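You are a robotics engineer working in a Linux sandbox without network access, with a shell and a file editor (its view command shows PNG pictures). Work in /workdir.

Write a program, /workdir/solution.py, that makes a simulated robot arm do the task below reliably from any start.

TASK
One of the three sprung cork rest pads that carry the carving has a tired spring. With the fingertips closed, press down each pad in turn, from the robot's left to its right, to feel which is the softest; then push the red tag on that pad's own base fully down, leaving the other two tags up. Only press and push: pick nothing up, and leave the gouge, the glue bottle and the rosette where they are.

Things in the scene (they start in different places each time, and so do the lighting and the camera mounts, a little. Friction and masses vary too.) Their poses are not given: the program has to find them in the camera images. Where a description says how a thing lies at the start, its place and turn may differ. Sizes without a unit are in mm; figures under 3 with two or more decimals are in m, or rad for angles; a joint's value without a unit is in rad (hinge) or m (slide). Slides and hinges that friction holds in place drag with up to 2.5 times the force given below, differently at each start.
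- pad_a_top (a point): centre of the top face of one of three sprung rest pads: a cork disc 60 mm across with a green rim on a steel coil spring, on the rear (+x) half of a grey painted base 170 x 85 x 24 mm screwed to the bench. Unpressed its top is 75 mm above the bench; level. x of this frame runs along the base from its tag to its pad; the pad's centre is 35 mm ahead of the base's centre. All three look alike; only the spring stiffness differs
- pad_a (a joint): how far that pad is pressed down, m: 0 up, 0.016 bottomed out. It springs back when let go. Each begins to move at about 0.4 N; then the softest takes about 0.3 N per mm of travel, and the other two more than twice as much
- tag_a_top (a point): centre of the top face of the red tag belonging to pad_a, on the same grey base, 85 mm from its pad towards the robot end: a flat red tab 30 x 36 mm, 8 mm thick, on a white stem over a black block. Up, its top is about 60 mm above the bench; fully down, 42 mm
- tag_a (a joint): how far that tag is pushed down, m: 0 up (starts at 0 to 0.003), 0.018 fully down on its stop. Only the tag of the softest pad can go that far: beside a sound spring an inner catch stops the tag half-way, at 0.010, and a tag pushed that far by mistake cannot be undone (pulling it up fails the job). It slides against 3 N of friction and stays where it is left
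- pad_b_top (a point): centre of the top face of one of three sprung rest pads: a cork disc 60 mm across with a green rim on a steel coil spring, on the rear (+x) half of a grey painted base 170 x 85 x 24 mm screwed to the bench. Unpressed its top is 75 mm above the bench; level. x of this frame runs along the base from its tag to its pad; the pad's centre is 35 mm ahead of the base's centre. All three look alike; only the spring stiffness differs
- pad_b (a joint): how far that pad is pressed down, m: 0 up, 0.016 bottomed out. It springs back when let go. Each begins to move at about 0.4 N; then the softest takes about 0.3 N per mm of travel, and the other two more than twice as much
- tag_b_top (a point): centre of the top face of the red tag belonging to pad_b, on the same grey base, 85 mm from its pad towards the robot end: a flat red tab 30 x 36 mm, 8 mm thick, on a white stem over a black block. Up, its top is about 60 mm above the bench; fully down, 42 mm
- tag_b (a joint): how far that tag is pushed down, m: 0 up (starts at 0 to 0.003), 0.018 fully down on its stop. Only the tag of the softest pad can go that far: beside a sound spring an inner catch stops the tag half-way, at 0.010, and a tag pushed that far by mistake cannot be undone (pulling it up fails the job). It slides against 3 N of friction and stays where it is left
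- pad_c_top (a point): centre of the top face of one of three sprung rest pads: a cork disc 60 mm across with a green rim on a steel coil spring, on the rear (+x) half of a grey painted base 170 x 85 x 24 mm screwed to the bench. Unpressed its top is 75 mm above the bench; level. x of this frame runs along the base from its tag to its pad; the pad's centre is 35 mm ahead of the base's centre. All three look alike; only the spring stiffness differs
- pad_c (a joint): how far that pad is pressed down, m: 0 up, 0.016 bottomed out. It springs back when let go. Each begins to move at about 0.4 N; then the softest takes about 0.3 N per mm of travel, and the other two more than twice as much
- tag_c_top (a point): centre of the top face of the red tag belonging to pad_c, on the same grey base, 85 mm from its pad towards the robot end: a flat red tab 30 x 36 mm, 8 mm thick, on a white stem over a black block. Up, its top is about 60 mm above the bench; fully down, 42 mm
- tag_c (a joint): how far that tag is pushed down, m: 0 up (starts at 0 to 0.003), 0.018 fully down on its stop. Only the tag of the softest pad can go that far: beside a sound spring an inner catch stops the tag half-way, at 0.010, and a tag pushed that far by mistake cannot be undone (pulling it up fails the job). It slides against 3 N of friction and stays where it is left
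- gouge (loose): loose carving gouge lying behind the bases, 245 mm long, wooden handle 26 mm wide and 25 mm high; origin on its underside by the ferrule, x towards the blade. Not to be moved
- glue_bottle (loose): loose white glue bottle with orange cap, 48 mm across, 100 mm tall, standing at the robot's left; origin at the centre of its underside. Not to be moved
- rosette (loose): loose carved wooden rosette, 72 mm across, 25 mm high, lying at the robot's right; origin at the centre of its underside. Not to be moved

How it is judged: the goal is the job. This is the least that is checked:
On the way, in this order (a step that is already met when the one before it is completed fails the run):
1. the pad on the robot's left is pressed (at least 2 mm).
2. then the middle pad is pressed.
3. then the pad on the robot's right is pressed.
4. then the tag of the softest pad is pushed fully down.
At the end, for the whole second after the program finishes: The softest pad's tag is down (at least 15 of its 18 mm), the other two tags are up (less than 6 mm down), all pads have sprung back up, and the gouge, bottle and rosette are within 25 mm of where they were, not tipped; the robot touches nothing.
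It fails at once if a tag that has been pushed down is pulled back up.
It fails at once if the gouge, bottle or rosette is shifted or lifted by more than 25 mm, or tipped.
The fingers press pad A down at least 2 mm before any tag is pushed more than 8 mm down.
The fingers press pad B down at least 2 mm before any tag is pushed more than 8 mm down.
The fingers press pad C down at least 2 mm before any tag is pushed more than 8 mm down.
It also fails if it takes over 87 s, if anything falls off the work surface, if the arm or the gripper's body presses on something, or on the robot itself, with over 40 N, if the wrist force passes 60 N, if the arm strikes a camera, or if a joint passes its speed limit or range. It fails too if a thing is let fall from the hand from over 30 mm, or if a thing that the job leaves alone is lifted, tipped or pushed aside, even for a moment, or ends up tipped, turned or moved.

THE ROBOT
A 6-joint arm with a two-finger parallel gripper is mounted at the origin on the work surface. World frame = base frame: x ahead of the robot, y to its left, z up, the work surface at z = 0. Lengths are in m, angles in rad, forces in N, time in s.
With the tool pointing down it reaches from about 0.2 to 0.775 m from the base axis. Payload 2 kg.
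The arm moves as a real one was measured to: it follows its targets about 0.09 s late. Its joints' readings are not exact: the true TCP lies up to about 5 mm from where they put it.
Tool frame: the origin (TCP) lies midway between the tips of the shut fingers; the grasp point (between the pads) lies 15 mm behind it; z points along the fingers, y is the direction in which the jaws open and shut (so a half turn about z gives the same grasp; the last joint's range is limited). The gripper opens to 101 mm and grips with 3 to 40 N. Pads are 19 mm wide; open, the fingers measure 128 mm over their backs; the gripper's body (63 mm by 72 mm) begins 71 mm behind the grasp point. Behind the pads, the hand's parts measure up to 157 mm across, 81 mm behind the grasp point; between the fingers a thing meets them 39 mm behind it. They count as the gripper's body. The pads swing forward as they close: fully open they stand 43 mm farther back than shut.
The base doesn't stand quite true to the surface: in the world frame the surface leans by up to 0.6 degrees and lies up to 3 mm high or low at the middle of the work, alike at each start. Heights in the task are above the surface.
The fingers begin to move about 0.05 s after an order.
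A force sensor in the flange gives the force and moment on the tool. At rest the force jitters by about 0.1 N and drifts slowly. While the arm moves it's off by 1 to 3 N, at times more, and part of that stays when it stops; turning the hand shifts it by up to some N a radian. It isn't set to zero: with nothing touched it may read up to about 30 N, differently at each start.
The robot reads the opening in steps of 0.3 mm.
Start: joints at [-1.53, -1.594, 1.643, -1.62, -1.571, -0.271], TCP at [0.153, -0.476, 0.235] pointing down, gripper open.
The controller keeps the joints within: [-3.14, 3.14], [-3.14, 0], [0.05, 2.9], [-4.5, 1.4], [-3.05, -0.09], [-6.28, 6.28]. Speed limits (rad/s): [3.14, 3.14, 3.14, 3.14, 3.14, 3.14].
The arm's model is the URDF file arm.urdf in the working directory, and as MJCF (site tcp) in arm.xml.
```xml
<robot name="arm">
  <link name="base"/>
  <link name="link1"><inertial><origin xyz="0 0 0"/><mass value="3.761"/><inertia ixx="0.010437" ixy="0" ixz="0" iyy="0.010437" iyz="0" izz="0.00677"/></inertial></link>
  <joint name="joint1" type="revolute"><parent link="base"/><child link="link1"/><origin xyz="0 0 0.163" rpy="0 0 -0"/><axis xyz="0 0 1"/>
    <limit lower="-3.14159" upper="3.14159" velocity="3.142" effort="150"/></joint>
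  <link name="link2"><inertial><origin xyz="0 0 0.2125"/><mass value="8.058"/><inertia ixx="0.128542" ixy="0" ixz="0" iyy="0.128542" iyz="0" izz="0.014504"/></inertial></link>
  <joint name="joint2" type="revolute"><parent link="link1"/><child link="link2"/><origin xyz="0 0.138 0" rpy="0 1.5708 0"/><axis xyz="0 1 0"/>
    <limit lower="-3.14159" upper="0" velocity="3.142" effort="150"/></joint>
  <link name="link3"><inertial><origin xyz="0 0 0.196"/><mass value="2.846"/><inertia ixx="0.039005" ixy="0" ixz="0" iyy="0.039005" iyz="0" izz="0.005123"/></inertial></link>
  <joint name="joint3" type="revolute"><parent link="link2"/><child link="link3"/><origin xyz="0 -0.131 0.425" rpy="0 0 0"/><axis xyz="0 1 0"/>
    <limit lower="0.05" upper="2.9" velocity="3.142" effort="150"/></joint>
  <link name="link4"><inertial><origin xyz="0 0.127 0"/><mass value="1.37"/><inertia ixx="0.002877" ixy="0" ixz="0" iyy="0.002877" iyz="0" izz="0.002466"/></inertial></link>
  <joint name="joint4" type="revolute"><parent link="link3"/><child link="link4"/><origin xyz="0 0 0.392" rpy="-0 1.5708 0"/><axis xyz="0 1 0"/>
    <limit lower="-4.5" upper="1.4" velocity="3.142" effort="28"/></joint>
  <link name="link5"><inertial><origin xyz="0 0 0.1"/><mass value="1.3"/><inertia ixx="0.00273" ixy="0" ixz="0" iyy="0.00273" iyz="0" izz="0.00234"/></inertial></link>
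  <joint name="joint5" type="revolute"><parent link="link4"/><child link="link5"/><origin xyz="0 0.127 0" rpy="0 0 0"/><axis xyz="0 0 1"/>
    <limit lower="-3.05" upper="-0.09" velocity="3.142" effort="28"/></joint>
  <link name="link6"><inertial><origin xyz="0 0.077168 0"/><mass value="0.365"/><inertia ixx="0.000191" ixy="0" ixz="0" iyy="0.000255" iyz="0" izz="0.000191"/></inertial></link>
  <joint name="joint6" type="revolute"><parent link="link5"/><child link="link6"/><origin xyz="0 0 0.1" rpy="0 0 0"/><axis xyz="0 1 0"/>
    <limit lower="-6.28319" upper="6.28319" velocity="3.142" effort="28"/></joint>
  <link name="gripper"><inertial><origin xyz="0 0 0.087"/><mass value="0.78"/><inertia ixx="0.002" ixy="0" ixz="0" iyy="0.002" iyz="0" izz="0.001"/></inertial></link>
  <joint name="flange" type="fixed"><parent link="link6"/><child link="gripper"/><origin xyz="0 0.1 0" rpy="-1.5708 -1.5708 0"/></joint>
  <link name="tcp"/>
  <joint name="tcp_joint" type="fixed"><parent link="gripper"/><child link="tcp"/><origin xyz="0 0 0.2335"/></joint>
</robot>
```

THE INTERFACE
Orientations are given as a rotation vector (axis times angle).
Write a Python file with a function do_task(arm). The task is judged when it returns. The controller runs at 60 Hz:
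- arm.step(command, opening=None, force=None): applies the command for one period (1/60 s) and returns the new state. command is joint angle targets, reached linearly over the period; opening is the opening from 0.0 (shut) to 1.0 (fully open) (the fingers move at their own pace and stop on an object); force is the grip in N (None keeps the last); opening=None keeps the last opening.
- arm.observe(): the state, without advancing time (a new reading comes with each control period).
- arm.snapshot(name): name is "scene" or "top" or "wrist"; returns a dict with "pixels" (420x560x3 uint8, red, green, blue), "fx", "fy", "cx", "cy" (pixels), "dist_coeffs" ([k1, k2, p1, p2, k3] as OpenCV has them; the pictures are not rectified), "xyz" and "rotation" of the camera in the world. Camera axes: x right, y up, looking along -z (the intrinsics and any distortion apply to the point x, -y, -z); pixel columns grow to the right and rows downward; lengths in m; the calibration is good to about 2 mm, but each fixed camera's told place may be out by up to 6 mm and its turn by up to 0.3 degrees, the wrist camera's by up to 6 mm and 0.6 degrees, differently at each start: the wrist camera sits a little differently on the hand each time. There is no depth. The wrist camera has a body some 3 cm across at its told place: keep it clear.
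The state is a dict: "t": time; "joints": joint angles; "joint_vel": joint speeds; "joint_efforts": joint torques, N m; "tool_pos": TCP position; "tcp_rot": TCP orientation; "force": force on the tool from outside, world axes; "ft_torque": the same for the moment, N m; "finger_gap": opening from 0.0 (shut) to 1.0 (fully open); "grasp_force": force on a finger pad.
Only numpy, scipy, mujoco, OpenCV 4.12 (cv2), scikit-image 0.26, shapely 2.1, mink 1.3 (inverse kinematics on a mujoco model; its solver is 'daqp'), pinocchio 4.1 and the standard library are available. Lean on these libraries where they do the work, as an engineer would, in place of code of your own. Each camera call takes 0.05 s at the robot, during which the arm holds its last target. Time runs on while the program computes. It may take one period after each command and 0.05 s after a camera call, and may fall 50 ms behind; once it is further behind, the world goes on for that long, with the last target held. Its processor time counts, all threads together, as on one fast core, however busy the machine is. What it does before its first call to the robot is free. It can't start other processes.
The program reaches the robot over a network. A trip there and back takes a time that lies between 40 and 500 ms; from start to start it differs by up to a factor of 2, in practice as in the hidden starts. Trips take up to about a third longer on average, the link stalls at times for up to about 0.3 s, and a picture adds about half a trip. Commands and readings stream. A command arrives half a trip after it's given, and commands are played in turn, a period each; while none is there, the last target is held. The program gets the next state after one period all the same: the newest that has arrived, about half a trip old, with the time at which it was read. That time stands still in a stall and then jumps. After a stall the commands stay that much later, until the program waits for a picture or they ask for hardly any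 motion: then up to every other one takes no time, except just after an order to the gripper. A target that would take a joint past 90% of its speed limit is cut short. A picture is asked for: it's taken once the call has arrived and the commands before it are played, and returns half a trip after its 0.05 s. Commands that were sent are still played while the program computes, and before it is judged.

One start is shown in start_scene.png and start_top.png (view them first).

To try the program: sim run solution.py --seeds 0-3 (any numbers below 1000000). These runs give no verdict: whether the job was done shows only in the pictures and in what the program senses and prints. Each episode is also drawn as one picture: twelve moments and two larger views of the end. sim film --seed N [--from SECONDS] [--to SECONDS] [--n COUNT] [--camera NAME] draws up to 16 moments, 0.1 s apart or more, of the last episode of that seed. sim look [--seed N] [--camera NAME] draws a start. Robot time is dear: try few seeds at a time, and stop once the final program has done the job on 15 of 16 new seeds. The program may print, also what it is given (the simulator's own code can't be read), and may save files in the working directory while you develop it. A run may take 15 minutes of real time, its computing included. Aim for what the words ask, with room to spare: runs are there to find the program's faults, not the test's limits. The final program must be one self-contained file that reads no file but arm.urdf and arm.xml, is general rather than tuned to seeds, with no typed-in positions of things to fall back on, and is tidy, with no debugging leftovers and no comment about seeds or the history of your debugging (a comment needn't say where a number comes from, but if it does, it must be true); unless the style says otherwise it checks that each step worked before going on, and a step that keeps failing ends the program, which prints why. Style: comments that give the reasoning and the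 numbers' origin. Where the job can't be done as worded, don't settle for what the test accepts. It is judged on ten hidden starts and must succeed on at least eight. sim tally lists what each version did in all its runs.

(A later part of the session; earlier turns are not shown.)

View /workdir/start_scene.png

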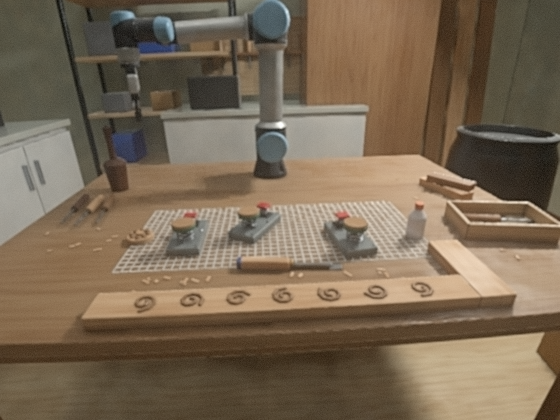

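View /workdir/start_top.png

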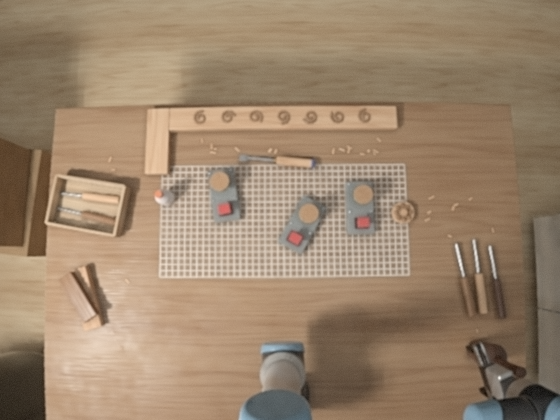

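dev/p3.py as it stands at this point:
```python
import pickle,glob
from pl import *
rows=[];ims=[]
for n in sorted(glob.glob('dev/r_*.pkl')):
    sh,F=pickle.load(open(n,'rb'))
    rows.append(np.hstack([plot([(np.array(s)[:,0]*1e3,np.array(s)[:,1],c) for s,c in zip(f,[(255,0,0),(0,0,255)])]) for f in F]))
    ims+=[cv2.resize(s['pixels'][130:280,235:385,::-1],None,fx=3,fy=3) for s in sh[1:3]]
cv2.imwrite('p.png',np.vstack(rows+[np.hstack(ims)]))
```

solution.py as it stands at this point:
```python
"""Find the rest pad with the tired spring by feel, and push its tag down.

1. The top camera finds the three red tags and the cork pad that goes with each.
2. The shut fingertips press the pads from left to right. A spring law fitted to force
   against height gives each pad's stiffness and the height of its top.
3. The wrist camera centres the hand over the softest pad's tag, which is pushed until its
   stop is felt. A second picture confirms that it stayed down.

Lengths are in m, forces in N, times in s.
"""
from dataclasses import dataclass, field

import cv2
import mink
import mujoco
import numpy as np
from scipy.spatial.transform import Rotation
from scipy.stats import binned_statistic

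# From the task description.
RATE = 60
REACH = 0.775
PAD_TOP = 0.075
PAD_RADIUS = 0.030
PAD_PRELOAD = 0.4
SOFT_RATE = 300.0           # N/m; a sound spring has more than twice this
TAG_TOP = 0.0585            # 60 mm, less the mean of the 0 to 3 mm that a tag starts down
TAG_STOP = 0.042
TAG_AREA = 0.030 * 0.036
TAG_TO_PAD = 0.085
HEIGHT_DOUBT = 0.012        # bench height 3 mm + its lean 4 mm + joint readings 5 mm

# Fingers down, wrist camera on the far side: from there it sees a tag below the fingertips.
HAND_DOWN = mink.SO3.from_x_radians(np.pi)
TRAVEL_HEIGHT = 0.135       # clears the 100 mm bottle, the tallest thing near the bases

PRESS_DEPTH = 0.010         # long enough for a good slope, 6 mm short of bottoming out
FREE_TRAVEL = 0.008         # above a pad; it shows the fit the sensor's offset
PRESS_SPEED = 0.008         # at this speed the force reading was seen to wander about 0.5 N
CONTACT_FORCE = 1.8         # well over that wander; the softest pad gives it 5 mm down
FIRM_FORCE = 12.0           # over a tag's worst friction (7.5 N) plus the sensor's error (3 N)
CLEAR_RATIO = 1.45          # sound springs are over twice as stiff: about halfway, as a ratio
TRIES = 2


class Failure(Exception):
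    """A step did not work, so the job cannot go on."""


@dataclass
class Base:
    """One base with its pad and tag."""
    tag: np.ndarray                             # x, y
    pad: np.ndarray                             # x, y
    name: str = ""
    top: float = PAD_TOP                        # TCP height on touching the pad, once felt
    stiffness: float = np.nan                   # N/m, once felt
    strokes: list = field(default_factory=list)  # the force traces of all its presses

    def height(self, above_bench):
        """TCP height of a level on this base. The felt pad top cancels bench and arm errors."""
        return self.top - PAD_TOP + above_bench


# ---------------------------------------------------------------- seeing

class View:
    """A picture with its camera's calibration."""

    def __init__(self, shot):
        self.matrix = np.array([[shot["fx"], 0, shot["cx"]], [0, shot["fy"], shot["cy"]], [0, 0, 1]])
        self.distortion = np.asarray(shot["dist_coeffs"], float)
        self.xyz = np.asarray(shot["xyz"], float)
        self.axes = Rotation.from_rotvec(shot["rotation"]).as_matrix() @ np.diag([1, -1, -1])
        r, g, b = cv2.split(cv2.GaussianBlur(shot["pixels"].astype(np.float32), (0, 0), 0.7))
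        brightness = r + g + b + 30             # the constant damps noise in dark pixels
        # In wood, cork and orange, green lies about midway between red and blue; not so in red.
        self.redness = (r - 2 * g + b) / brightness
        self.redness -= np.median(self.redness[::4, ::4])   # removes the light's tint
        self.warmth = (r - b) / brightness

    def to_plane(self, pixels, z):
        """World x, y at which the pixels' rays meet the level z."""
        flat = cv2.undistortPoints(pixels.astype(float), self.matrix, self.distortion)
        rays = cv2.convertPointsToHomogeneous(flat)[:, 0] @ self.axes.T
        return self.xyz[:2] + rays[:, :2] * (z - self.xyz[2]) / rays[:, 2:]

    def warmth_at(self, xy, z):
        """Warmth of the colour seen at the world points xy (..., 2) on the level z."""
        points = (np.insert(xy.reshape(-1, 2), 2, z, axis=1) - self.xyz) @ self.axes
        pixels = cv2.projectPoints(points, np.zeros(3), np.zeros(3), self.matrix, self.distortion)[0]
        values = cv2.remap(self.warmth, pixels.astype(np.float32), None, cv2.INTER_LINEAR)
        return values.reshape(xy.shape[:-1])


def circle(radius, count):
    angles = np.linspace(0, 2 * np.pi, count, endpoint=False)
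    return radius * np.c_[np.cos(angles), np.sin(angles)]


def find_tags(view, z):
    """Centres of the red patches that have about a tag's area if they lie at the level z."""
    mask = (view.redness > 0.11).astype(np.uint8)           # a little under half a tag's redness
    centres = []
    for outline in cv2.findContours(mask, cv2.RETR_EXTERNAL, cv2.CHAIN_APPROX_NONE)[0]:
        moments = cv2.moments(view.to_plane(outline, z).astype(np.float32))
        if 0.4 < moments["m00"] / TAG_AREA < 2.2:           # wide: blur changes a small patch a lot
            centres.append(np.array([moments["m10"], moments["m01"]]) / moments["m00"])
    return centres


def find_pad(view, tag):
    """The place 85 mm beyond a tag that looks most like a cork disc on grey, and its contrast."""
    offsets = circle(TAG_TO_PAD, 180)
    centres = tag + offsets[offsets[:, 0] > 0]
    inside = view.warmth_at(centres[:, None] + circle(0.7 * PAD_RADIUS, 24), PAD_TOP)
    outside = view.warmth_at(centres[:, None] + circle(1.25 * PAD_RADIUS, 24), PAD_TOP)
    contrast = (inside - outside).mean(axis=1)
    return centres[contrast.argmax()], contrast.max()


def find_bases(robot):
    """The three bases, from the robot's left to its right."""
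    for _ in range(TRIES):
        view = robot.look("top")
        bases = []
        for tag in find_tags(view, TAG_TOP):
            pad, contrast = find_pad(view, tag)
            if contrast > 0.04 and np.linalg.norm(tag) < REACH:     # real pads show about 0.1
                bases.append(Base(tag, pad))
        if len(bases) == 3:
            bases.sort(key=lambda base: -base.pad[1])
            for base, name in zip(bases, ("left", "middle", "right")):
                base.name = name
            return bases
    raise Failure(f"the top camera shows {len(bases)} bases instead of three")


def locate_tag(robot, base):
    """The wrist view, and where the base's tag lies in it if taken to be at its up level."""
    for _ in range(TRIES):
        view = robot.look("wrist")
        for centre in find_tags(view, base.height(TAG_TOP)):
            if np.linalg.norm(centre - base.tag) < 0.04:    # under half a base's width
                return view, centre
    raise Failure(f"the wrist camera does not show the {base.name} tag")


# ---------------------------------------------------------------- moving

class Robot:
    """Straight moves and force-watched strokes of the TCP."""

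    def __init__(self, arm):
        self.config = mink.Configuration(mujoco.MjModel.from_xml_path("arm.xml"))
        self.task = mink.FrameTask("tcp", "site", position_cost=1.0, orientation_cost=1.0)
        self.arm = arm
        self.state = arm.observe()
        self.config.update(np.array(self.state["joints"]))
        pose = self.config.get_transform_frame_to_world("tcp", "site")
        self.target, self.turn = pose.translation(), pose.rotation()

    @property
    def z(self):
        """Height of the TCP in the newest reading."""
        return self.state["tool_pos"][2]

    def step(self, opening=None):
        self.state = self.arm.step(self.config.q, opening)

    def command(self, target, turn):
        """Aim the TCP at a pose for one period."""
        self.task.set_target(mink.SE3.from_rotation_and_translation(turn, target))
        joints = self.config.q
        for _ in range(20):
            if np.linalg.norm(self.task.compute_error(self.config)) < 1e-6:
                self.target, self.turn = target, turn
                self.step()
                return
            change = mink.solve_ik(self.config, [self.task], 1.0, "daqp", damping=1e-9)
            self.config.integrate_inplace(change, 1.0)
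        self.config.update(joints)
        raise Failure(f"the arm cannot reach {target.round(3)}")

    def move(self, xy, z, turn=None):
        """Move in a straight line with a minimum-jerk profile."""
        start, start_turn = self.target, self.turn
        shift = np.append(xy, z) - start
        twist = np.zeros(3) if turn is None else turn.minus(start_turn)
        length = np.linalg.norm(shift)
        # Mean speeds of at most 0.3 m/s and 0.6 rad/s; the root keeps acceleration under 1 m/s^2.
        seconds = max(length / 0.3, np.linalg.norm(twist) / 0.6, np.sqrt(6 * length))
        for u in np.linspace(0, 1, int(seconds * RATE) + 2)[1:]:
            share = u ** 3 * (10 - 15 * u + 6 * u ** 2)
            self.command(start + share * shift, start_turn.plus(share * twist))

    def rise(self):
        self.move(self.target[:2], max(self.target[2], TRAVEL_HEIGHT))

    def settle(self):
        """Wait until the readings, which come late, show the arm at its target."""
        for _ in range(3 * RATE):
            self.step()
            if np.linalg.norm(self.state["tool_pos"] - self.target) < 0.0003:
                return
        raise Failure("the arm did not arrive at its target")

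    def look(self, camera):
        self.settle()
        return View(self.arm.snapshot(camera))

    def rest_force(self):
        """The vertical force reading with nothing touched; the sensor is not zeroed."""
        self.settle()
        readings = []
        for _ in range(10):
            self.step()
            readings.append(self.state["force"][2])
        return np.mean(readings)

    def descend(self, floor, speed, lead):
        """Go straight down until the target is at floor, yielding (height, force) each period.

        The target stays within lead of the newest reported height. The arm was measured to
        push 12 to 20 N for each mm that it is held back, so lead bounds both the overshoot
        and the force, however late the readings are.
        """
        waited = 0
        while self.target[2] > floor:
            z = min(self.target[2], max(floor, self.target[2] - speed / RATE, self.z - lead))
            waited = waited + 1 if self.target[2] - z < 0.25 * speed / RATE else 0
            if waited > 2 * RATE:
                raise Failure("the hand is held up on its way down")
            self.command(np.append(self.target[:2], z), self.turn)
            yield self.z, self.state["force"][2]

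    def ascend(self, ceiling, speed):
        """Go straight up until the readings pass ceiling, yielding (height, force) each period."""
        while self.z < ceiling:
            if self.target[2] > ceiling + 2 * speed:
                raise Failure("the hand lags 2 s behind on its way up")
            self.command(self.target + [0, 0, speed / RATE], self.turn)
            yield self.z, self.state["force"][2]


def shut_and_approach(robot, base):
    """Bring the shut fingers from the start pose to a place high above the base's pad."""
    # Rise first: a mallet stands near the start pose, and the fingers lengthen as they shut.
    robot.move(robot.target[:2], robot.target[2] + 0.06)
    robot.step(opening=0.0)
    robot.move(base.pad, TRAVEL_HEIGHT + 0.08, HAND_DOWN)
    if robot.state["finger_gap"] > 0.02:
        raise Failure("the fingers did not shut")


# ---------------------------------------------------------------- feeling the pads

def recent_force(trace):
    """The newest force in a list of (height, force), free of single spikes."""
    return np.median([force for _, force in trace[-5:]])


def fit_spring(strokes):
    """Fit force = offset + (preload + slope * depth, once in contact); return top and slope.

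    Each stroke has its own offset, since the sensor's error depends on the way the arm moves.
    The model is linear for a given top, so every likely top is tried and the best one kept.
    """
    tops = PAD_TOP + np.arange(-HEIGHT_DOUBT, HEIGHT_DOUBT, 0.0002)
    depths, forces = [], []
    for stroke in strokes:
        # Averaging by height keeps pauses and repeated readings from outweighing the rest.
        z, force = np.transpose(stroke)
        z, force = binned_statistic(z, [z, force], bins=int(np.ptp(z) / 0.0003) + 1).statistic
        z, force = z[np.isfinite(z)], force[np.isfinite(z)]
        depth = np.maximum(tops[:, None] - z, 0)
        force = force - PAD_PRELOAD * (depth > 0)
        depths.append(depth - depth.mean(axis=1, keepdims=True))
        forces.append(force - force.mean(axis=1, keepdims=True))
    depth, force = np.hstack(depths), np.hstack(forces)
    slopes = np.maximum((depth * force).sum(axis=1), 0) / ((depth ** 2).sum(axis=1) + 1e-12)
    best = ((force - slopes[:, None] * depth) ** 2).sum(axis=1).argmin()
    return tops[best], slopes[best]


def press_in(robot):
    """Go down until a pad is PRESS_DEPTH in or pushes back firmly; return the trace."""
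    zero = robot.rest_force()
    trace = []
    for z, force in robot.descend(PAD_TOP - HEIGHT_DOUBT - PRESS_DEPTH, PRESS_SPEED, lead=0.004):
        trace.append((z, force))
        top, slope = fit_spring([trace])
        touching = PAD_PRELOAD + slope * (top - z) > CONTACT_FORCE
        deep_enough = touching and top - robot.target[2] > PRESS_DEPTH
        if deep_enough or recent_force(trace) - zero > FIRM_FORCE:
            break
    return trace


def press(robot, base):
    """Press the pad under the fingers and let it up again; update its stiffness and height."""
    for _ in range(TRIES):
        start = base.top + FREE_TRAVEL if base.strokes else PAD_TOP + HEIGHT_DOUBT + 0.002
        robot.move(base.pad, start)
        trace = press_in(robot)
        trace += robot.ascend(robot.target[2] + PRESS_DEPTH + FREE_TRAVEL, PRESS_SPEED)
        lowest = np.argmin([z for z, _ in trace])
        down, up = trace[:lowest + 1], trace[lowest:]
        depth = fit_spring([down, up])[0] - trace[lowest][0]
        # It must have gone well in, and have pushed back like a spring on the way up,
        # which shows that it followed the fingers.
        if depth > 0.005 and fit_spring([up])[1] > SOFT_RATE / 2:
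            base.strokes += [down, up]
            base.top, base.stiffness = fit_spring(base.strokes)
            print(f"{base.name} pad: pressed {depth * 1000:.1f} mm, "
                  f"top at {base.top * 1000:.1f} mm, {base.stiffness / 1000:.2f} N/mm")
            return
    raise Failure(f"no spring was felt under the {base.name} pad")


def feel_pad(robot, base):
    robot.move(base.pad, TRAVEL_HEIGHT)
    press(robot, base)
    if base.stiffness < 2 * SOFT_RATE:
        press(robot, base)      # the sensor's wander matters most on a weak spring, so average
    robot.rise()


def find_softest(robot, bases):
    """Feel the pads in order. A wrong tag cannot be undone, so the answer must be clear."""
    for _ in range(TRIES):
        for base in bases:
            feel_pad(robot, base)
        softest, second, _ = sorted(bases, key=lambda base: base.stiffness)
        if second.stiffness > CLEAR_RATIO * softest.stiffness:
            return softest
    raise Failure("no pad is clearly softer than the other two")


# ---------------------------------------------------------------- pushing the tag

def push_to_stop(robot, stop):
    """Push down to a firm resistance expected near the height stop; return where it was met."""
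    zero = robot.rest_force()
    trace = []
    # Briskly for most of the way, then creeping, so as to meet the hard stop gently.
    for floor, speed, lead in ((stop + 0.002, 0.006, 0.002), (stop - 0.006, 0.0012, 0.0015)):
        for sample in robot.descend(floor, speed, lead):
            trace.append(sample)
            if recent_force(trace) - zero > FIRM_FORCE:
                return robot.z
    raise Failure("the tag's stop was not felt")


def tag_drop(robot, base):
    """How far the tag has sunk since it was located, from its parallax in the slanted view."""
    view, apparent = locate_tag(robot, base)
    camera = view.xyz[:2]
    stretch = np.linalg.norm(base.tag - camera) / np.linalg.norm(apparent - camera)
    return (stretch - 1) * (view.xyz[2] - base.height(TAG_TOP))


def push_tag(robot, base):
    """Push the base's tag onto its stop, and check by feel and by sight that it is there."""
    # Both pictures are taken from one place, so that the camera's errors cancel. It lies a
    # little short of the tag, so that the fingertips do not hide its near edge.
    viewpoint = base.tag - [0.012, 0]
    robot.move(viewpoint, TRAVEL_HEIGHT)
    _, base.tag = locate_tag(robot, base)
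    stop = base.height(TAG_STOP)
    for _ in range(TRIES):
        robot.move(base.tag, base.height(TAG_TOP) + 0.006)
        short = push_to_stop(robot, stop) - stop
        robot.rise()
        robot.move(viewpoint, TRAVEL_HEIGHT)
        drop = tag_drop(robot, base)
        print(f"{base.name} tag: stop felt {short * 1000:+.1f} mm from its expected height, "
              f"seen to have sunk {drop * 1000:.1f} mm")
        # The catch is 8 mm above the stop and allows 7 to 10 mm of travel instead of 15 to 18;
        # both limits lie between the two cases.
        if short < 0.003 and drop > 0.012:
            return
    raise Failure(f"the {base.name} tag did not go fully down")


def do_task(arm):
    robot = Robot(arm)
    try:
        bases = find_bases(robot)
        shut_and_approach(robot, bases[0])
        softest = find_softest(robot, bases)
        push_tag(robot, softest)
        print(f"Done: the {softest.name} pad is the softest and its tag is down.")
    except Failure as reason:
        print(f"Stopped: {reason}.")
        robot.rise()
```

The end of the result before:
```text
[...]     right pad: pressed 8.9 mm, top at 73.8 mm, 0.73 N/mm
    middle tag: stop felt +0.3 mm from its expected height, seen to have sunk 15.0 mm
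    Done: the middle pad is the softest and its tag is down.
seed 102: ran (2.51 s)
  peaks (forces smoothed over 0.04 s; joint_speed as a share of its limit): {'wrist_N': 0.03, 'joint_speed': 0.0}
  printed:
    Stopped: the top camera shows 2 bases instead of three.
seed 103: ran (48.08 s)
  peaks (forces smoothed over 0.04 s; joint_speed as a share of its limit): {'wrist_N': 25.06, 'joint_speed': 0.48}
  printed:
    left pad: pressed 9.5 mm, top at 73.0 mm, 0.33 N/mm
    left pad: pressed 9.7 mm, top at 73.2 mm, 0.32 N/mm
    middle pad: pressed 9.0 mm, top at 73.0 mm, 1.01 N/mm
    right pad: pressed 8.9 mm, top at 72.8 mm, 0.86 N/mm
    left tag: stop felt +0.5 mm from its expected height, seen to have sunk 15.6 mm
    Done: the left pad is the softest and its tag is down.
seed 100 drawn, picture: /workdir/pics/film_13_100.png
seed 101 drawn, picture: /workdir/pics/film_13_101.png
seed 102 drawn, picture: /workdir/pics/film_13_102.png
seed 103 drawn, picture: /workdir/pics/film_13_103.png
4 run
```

```bash
cd /workdir; mkdir -p dev/tops; for s in 102 $(seq 200 239); do f=$(sim look --seed $s --camera top | awk '{print $2}'); mv $f dev/tops/$s.png; done
cat > dev/t2.py <<'E'
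import sys,glob,pickle;sys.path.insert(0,'.')
from solution import *
cal=pickle.load(open('dev/cap0.pkl','rb'))['top'];T=[]
for f in sorted(glob.glob('dev/tops/*.png')):
    im=cv2.imread(f);v=View(dict(cal,pixels=im[...,::-1]))
    n,lab,st,c=cv2.connectedComponentsWithStats((v.redness>.06).astype(np.uint8))
    pk=sorted([(round(float(v.redness[lab==i].max()),2),int(((lab==i)&(v.redness>.11)).sum())) for i in range(1,n)],reverse=True)[:5]
    print(f[9:12],pk,[round(float(find_pad(v,t)[1]),3) for t in find_tags(v,TAG_TOP)])
    T.append(im[140:290,135:435])
cv2.imwrite('m.png',np.vstack([np.hstack(T[i:i+5]) for i in range(0,40,5)]))
E
python3 dev/t2.py
```

View /workdir/m.png

```text
102 [(0.19, 87), (0.18, 86), (0.13, 47), (0.06, 0)] [0.085, 0.08]
200 [(0.26, 145), (0.26, 145), (0.23, 141), (0.08, 0)] [0.102, 0.098, 0.099]
201 [(0.27, 139), (0.25, 138), (0.25, 130), (0.08, 0), (0.06, 0)] [0.091, 0.078, 0.075]
202 [(0.26, 144), (0.25, 133), (0.2, 107), (0.07, 0), (0.06, 0)] [0.092, 0.087, 0.089]
203 [(0.25, 132), (0.24, 134), (0.23, 137), (0.06, 0)] [0.097, 0.096, 0.091]
204 [(0.25, 142), (0.24, 140), (0.22, 125), (0.09, 0), (0.07, 0)] [0.084, 0.102, 0.098]
205 [(0.26, 127), (0.26, 126), (0.25, 126), (0.08, 0), (0.06, 0)] [0.091, 0.092, 0.091]
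206 [(0.22, 120), (0.22, 110), (0.21, 120), (0.07, 0)] [0.083, 0.072, 0.079]
207 [(0.28, 144), (0.26, 146), (0.23, 136), (0.07, 0), (0.07, 0)] [0.087, 0.095, 0.089]
208 [(0.23, 124), (0.22, 119), (0.21, 116)] [0.101, 0.093, 0.099]
209 [(0.24, 137), (0.23, 127), (0.21, 129), (0.07, 0)] [0.09, 0.092, 0.077]
210 [(0.24, 140), (0.23, 138), (0.2, 109), (0.08, 0), (0.07, 0)] [0.089, 0.094, 0.096]
211 [(0.25, 125), (0.23, 124), (0.23, 122)] [0.098, 0.095, 0.103]
212 [(0.23, 125), (0.23, 118), (0.21, 118), (0.08, 0), (0.07, 0)] [0.09, 0.088, 0.092]
213 [(0.24, 122), (0.2, 124), (0.18, 103), (0.07, 0), (0.06, 0)] [0.077, 0.097, 0.09]
214 [(0.2, 121), (0.2, 110), (0.2, 106)] [0.081, 0.079, 0.081]
215 [(0.26, 132), (0.25, 124), (0.24, 126), (0.06, 0), (0.06, 0)] [0.078, 0.085, 0.085]
216 [(0.27, 138), (0.25, 132), (0.24, 137)] [0.089, 0.086, 0.093]
217 [(0.25, 138), (0.23, 130), (0.17, 79)] [0.066, 0.08, 0.09]
218 [(0.26, 137), (0.24, 136), (0.23, 136), (0.09, 0), (0.06, 0)] [0.089, 0.09, 0.092]
219 [(0.22, 122), (0.2, 112), (0.18, 85)] [0.086, 0.088, 0.072]
220 [(0.2, 111), (0.2, 109), (0.19, 98)] [0.074, 0.073, 0.074]
221 [(0.21, 121), (0.2, 117), (0.19, 104), (0.07, 0)] [0.083, 0.08, 0.085]
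222 [(0.21, 129), (0.21, 111), (0.16, 90), (0.07, 0), (0.06, 0)] [0.071, 0.073, 0.075]
223 [(0.26, 137), (0.25, 129), (0.2, 116), (0.06, 0)] [0.086, 0.081, 0.084]
224 [(0.22, 114), (0.2, 119), (0.19, 111)] [0.089, 0.082, 0.077]
225 [(0.24, 141), (0.24, 135), (0.23, 134), (0.06, 0)] [0.088, 0.095, 0.095]
226 [(0.21, 115), (0.21, 104), (0.19, 103)] [0.082, 0.088, 0.086]
227 [(0.22, 114), (0.21, 117), (0.21, 111)] [0.082, 0.082, 0.078]
228 [(0.24, 126), (0.22, 129), (0.21, 117), (0.07, 0), (0.07, 0)] [0.084, 0.085, 0.089]
229 [(0.22, 106), (0.22, 105), (0.19, 98), (0.07, 0), (0.06, 0)] [0.068, 0.088, 0.086]
230 [(0.25, 147), (0.24, 137), (0.24, 133)] [0.093, 0.095, 0.093]
231 [(0.24, 128), (0.23, 127), (0.22, 119), (0.06, 0)] [0.083, 0.082, 0.073]
232 [(0.24, 130), (0.23, 123), (0.21, 112), (0.07, 0)] [0.093, 0.086, 0.097]
233 [(0.27, 132), (0.27, 129), (0.21, 120), (0.07, 0), (0.07, 0)] [0.091, 0.091, 0.097]
234 [(0.24, 132), (0.24, 127), (0.23, 136)] [0.104, 0.099, 0.105]
235 [(0.23, 120), (0.22, 117), (0.22, 110), (0.07, 0), (0.07, 0)] [0.087, 0.085, 0.089]
236 [(0.25, 146), (0.25, 144), (0.24, 141), (0.07, 0)] [0.099, 0.089, 0.091]
237 [(0.27, 150), (0.25, 149), (0.25, 149)] [0.09, 0.099, 0.09]
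238 [(0.25, 136), (0.25, 133), (0.24, 134)] [0.089, 0.09, 0.094]
239 [(0.26, 146), (0.26, 138), (0.25, 143)] [0.093, 0.089, 0.083]
```

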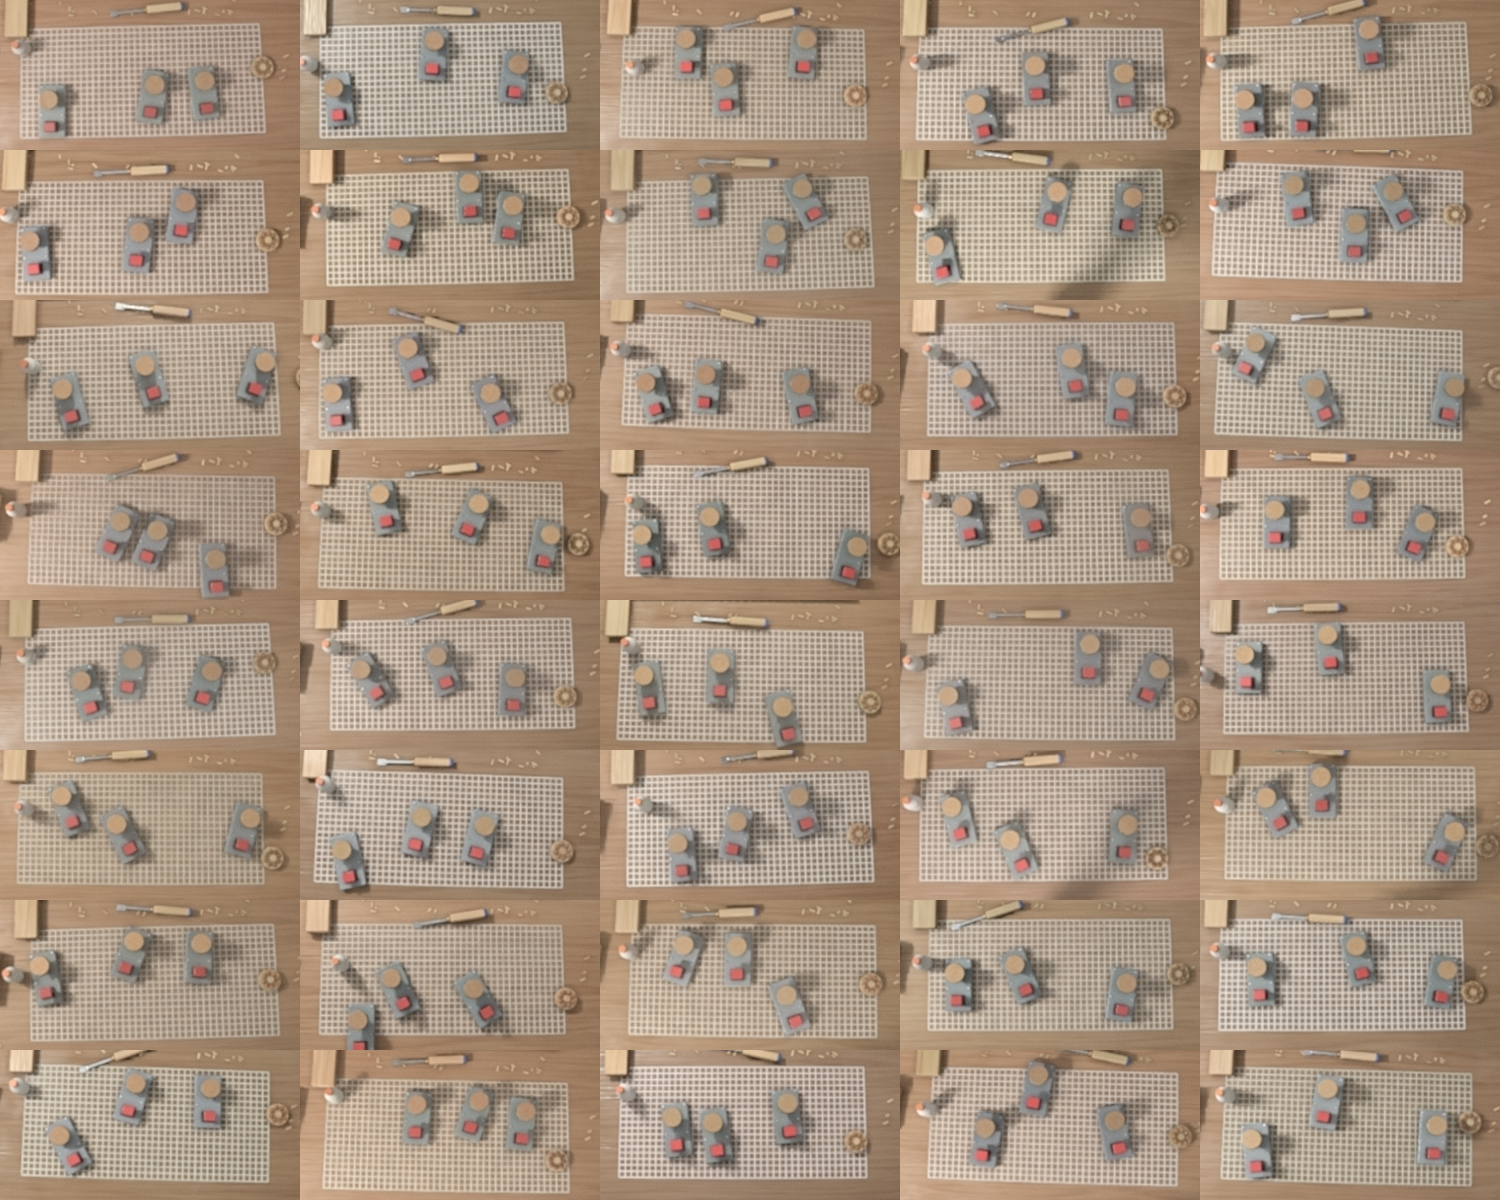

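```bash
cd /workdir; cat > dev/ed.py <<'E'
s=open('solution.py').read()
def rep(a,b):
    global s
    assert s.count(a)==1,a
    s=s.replace(a,b)
a=s.index('def find_tags');b=s.index('def find_pad')
s=s[:a]+'''def find_tags(view, z):
    """Centres of the red patches that would have a tag's area at the level z, reddest first."""
    # Glare washes tags out: their peak redness was seen to range from 0.13 to 0.28. So patches
    # are picked up at a low level, and each is then outlined at half its own peak.
    patches = regionprops(label(view.redness > 0.04), view.redness)
    centres = []
    for patch in sorted(patches, key=lambda patch: -patch.intensity_max):
        if patch.intensity_max < 0.07:
            break
        mask = (patch.image_intensity > patch.intensity_max / 2).astype(np.uint8)
        outlines, _ = cv2.findContours(mask, cv2.RETR_EXTERNAL, cv2.CHAIN_APPROX_NONE,
                                       offset=(patch.bbox[1], patch.bbox[0]))
        moments = cv2.moments(view.to_plane(max(outlines, key=len), z).astype(np.float32))
        if 0.6 < moments["m00"] / TAG_AREA < 1.7:           # wide: blur changes a small patch a lot
            centres.append(np.array([moments["m10"], moments["m01"]]) / moments["m00"])
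    return centres


'''+s[b:]
rep('''import binned_statistic
''','''import binned_statistic
from skimage.measure import label, regionprops
''')
rep('''        if len(bases) == 3:
            bases.sort(key=lambda base: -base.pad[1])
''','''        if len(bases) >= 3:
            bases = sorted(bases[:3], key=lambda base: -base.pad[1])
''')
rep("if contrast > 0.04 and np.linalg.norm(tag) < REACH:     # real pads show about 0.1","if contrast > 0.035 and np.linalg.norm(tag) < REACH:    # real pads show about 0.09")
rep('''def press_in(robot):
    """Go down until a pad is''','''def press_in(robot, base):
    """Go down until the pad is''')
rep('''        top, slope = fit_spring([trace])
        touching = PAD_PRELOAD + slope * (top - z) > CONTACT_FORCE
        deep_enough = touching and top - robot.target[2] > PRESS_DEPTH
''','''        if base.strokes:
            top, top_known = base.top, True
        else:
            top, slope = fit_spring([trace])
            top_known = PAD_PRELOAD + slope * (top - z) > CONTACT_FORCE
        deep_enough = top_known and top - robot.target[2] > PRESS_DEPTH
''')
rep("trace = press_in(robot)","trace = press_in(robot, base)")
open('solution.py','w').write(s)
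E
python3 dev/ed.py
cat > dev/t3.py <<'E'
import sys,glob,pickle,time;sys.path.insert(0,'.')
from solution import *
cal=pickle.load(open('dev/cap0.pkl','rb'))['top'];T=[]
class R:
    def __init__(s,im): s.im=im
    def look(s,n): return View(dict(cal,pixels=s.im))
worst=0;ns=[];tm=[]
for f in sorted(glob.glob('dev/tops/*.png')):
    im=cv2.imread(f);rgb=im[...,::-1];t=time.process_time();B=find_bases(R(rgb));tm.append(time.process_time()-t);v=R(rgb).look(0);ns.append(len(find_tags(v,TAG_TOP)))
    for nm,x in dict(haze=rgb*.72+45,dark=rgb*.4,tint=np.clip(rgb*[1.1,.97,.9],0,255)).items():
        try: worst=max(worst,max(max(np.linalg.norm(a.pad-b.pad),np.linalg.norm(a.tag-b.tag)) for a,b in zip(B,find_bases(R(x)))))
        except Failure as e: print(f,nm,e)
    for b in B:
        for p,z in((b.tag,TAG_TOP),(b.pad,PAD_TOP)):
            u=cv2.projectPoints(((np.r_[p,z]-v.xyz)@v.axes)[None],np.zeros(3),np.zeros(3),v.matrix,v.distortion)[0].ravel()
            cv2.circle(im,tuple(int(round(k)) for k in u),2,(255,0,0),-1)
    T.append(im[150:300,135:435])
print(worst,ns,max(tm));cv2.imwrite('m.png',np.vstack([np.hstack(T[i:i+5]) for i in range(0,40,5)]))
for n in glob.glob('dev/r_*.pkl'):
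    for s in pickle.load(open(n,'rb'))[0][1:]: t=time.process_time();print(find_tags(View(s),TAG_TOP),time.process_time()-t)
E
python3 dev/t3.py
```

View /workdir/m.png

```text
0.00315365870663987 [3, 3, 3, 3, 3, 3, 3, 3, 3, 3, 3, 3, 3, 3, 3, 3, 3, 3, 3, 3, 3, 3, 3, 3, 3, 3, 3, 3, 3, 3, 3, 3, 3, 3, 3, 3, 3, 3, 3, 3, 3] 0.021484504999999876
[array([0.48441162, 0.31444319])] 0.003410372999999911
[array([0.48894597, 0.3146891 ])] 0.0027387219999996937
[array([0.44460103, 0.21024315]), array([ 0.49245403, -0.11201195]), array([0.58382291, 0.01155467])] 0.0031533320000001197
[array([0.44466814, 0.21028325]), array([ 0.49245421, -0.11200122]), array([0.59006156, 0.01193913])] 0.0029700720000001013
```

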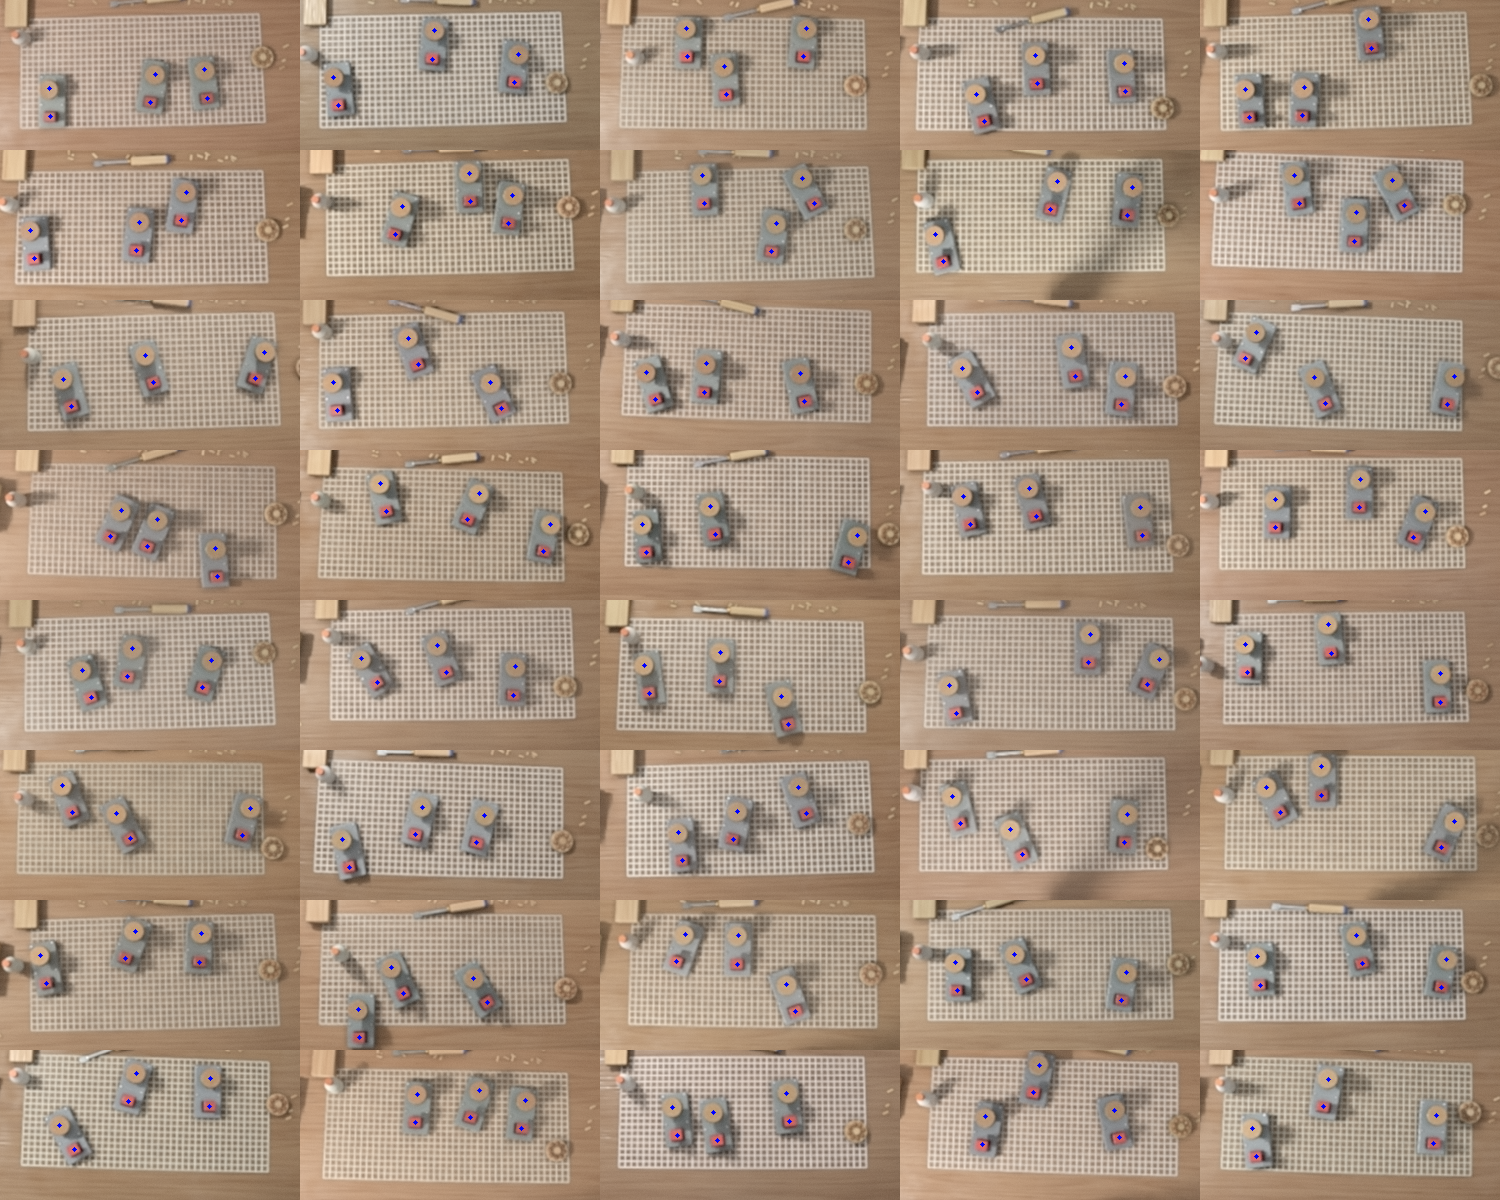

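```bash
cd /workdir; sim run solution.py --seeds 102; sim run solution.py --seeds 213; cp $(ls -t pics/film_*_213.png | head -1) m.png
```

View /workdir/m.png

```text
seed 102: ran (48.32 s)
  peaks (forces smoothed over 0.04 s; joint_speed as a share of its limit): {'wrist_N': 21.83, 'joint_speed': 0.55}
  printed:
    left pad: pressed 9.3 mm, top at 72.4 mm, 1.03 N/mm
    middle pad: pressed 9.3 mm, top at 73.2 mm, 0.81 N/mm
    right pad: pressed 8.4 mm, top at 72.0 mm, 0.44 N/mm
    right pad: pressed 11.7 mm, top at 72.8 mm, 0.35 N/mm
    right tag: stop felt +1.4 mm from its expected height, seen to have sunk 14.7 mm
    Done: the right pad is the softest and its tag is down.
seed 102 drawn, picture: /workdir/pics/film_14_102.png
1 run
seed 213: ran (51.26 s)
  peaks (forces smoothed over 0.04 s; joint_speed as a share of its limit): {'wrist_N': 18.97, 'joint_speed': 0.46}
  printed:
    left pad: pressed 9.4 mm, top at 71.6 mm, 0.36 N/mm
    left pad: pressed 9.4 mm, top at 71.6 mm, 0.36 N/mm
    middle pad: pressed 9.4 mm, top at 73.2 mm, 1.01 N/mm
    right pad: pressed 9.3 mm, top at 74.4 mm, 0.70 N/mm
    left tag: stop felt +0.2 mm from its expected height, seen to have sunk 16.5 mm
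    Done: the left pad is the softest and its tag is down.
seed 213 drawn, picture: /workdir/pics/film_15_213.png
1 run
```

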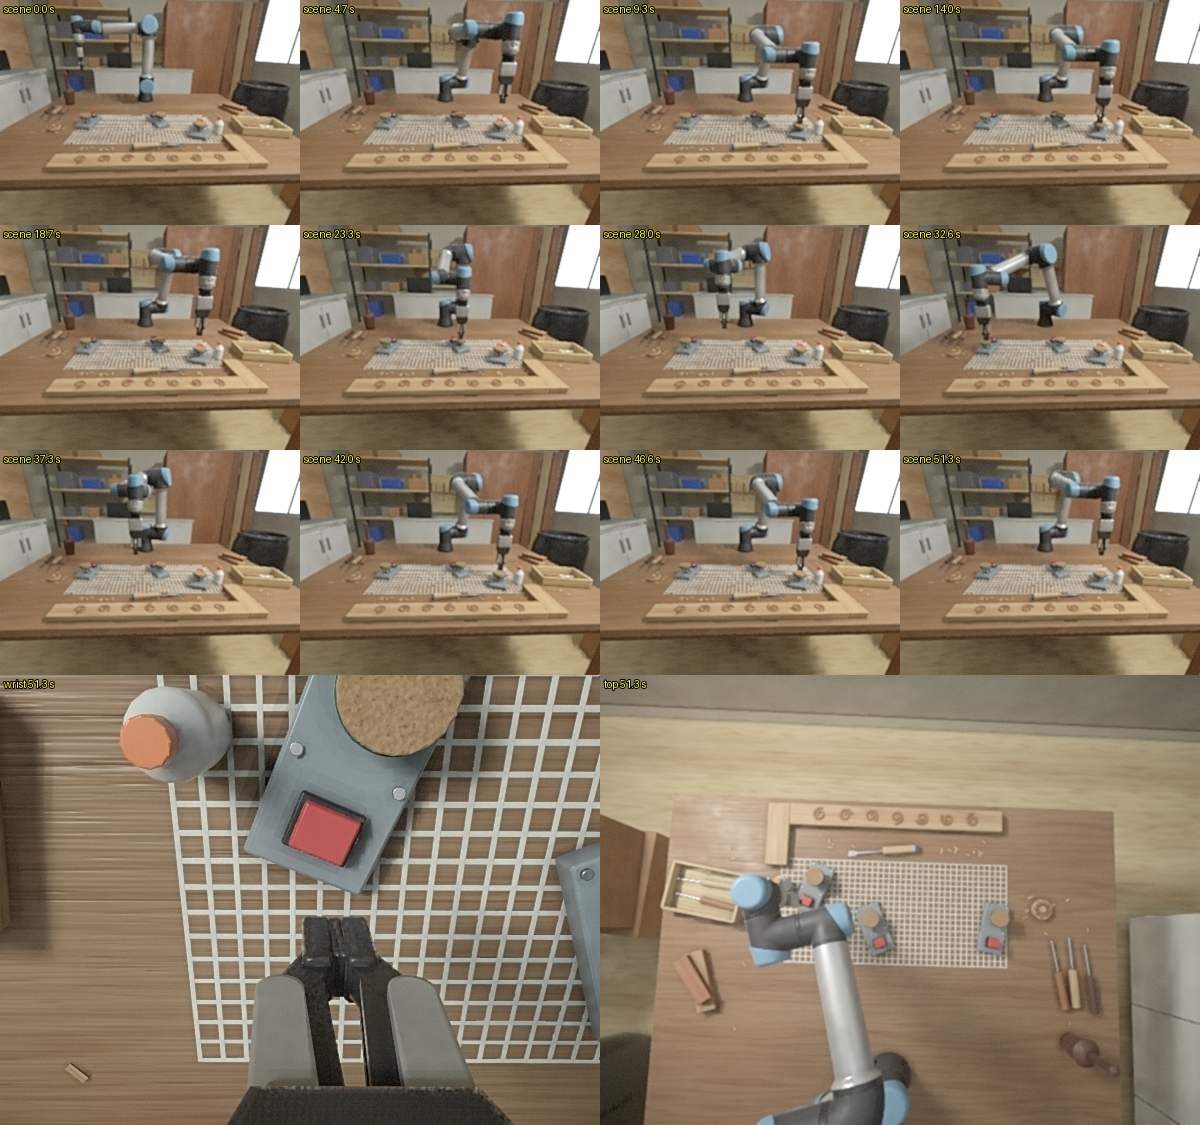

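```bash
cd /workdir; sed -i 's/((stop + 0.002, 0.006, 0.002)/((stop + 0.003, 0.006, 0.002)/; s/if short < 0.003 and/if short < 0.004 and/' solution.py; sim run solution.py --seeds 1000-1007 | tee dev/a.log | grep -v drawn
```

```text
seed 1000: ran (52.15 s)
  peaks (forces smoothed over 0.04 s; joint_speed as a share of its limit): {'wrist_N': 22.16, 'joint_speed': 0.51}
  printed:
    left pad: pressed 9.2 mm, top at 72.0 mm, 0.99 N/mm
    middle pad: pressed 9.5 mm, top at 74.0 mm, 0.28 N/mm
    middle pad: pressed 10.1 mm, top at 74.4 mm, 0.25 N/mm
    right pad: pressed 9.1 mm, top at 73.8 mm, 0.81 N/mm
    middle tag: stop felt -0.8 mm from its expected height, seen to have sunk 17.2 mm
    Done: the middle pad is the softest and its tag is down.
seed 1001: ran (48.28 s)
  peaks (forces smoothed over 0.04 s; joint_speed as a share of its limit): {'wrist_N': 19.51, 'joint_speed': 0.47}
  printed:
    left pad: pressed 9.7 mm, top at 71.6 mm, 0.42 N/mm
    left pad: pressed 10.5 mm, top at 72.4 mm, 0.36 N/mm
    middle pad: pressed 9.2 mm, top at 73.4 mm, 0.76 N/mm
    right pad: pressed 9.6 mm, top at 74.2 mm, 1.03 N/mm
    left tag: stop felt +0.2 mm from its expected height, seen to have sunk 15.5 mm
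    Done: the left pad is the softest and its tag is down.
seed 1002: ran (54.63 s)
  peaks (forces smoothed over 0.04 s; joint_speed as a share of its limit): {'wrist_N': 20.15, 'joint_speed': 0.51}
  printed:
    left pad: pressed 9.4 mm, top at 72.2 mm, 0.36 N/mm
    left pad: pressed 9.7 mm, top at 72.2 mm, 0.34 N/mm
    middle pad: pressed 9.0 mm, top at 73.2 mm, 1.12 N/mm
    right pad: pressed 9.4 mm, top at 74.2 mm, 0.71 N/mm
    left tag: stop felt +0.2 mm from its expected height, seen to have sunk 16.7 mm
    Done: the left pad is the softest and its tag is down.
seed 1003: ran (48.42 s)
  peaks (forces smoothed over 0.04 s; joint_speed as a share of its limit): {'wrist_N': 21.52, 'joint_speed': 0.55}
  printed:
    left pad: pressed 9.9 mm, top at 72.8 mm, 0.73 N/mm
    middle pad: pressed 9.4 mm, top at 73.0 mm, 0.39 N/mm
    middle pad: pressed 9.7 mm, top at 73.0 mm, 0.38 N/mm
    right pad: pressed 9.2 mm, top at 73.6 mm, 1.00 N/mm
    middle tag: stop felt +0.7 mm from its expected height, seen to have sunk 16.3 mm
    Done: the middle pad is the softest and its tag is down.
seed 1004: ran (47.29 s)
  peaks (forces smoothed over 0.04 s; joint_speed as a share of its limit): {'wrist_N': 20.77, 'joint_speed': 0.52}
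  printed:
    left pad: pressed 9.8 mm, top at 72.6 mm, 0.28 N/mm
    left pad: pressed 10.1 mm, top at 73.0 mm, 0.29 N/mm
    middle pad: pressed 9.3 mm, top at 73.6 mm, 1.00 N/mm
    right pad: pressed 9.0 mm, top at 73.8 mm, 0.76 N/mm
    left tag: stop felt +0.3 mm from its expected height, seen to have sunk 14.2 mm
    Done: the left pad is the softest and its tag is down.
seed 1005: ran (50.74 s)
  peaks (forces smoothed over 0.04 s; joint_speed as a share of its limit): {'wrist_N': 19.46, 'joint_speed': 0.45}
  printed:
    left pad: pressed 9.8 mm, top at 72.2 mm, 0.34 N/mm
    left pad: pressed 10.5 mm, top at 72.6 mm, 0.35 N/mm
    middle pad: pressed 9.4 mm, top at 73.6 mm, 1.00 N/mm
    right pad: pressed 8.6 mm, top at 73.6 mm, 0.71 N/mm
    left tag: stop felt -0.2 mm from its expected height, seen to have sunk 16.5 mm
    Done: the left pad is the softest and its tag is down.
seed 1006: ran (48.38 s)
  peaks (forces smoothed over 0.04 s; joint_speed as a share of its limit): {'wrist_N': 20.09, 'joint_speed': 0.49}
  printed:
    left pad: pressed 9.2 mm, top at 73.0 mm, 0.77 N/mm
    middle pad: pressed 9.0 mm, top at 73.2 mm, 0.37 N/mm
    middle pad: pressed 9.3 mm, top at 73.2 mm, 0.37 N/mm
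    right pad: pressed 9.4 mm, top at 74.0 mm, 1.00 N/mm
    middle tag: stop felt +0.2 mm from its expected height, seen to have sunk 15.4 mm
    Done: the middle pad is the softest and its tag is down.
seed 1007: ran (48.22 s)
  peaks (forces smoothed over 0.04 s; joint_speed as a share of its limit): {'wrist_N': 17.54, 'joint_speed': 0.52}
  printed:
    left pad: pressed 9.6 mm, top at 71.6 mm, 0.76 N/mm
    middle pad: pressed 9.6 mm, top at 73.0 mm, 1.06 N/mm
    right pad: pressed 11.0 mm, top at 73.4 mm, 0.27 N/mm
    right pad: pressed 10.2 mm, top at 73.8 mm, 0.29 N/mm
    right tag: stop felt +0.2 mm from its expected height, seen to have sunk 15.4 mm
    Done: the right pad is the softest and its tag is down.
8 run
```

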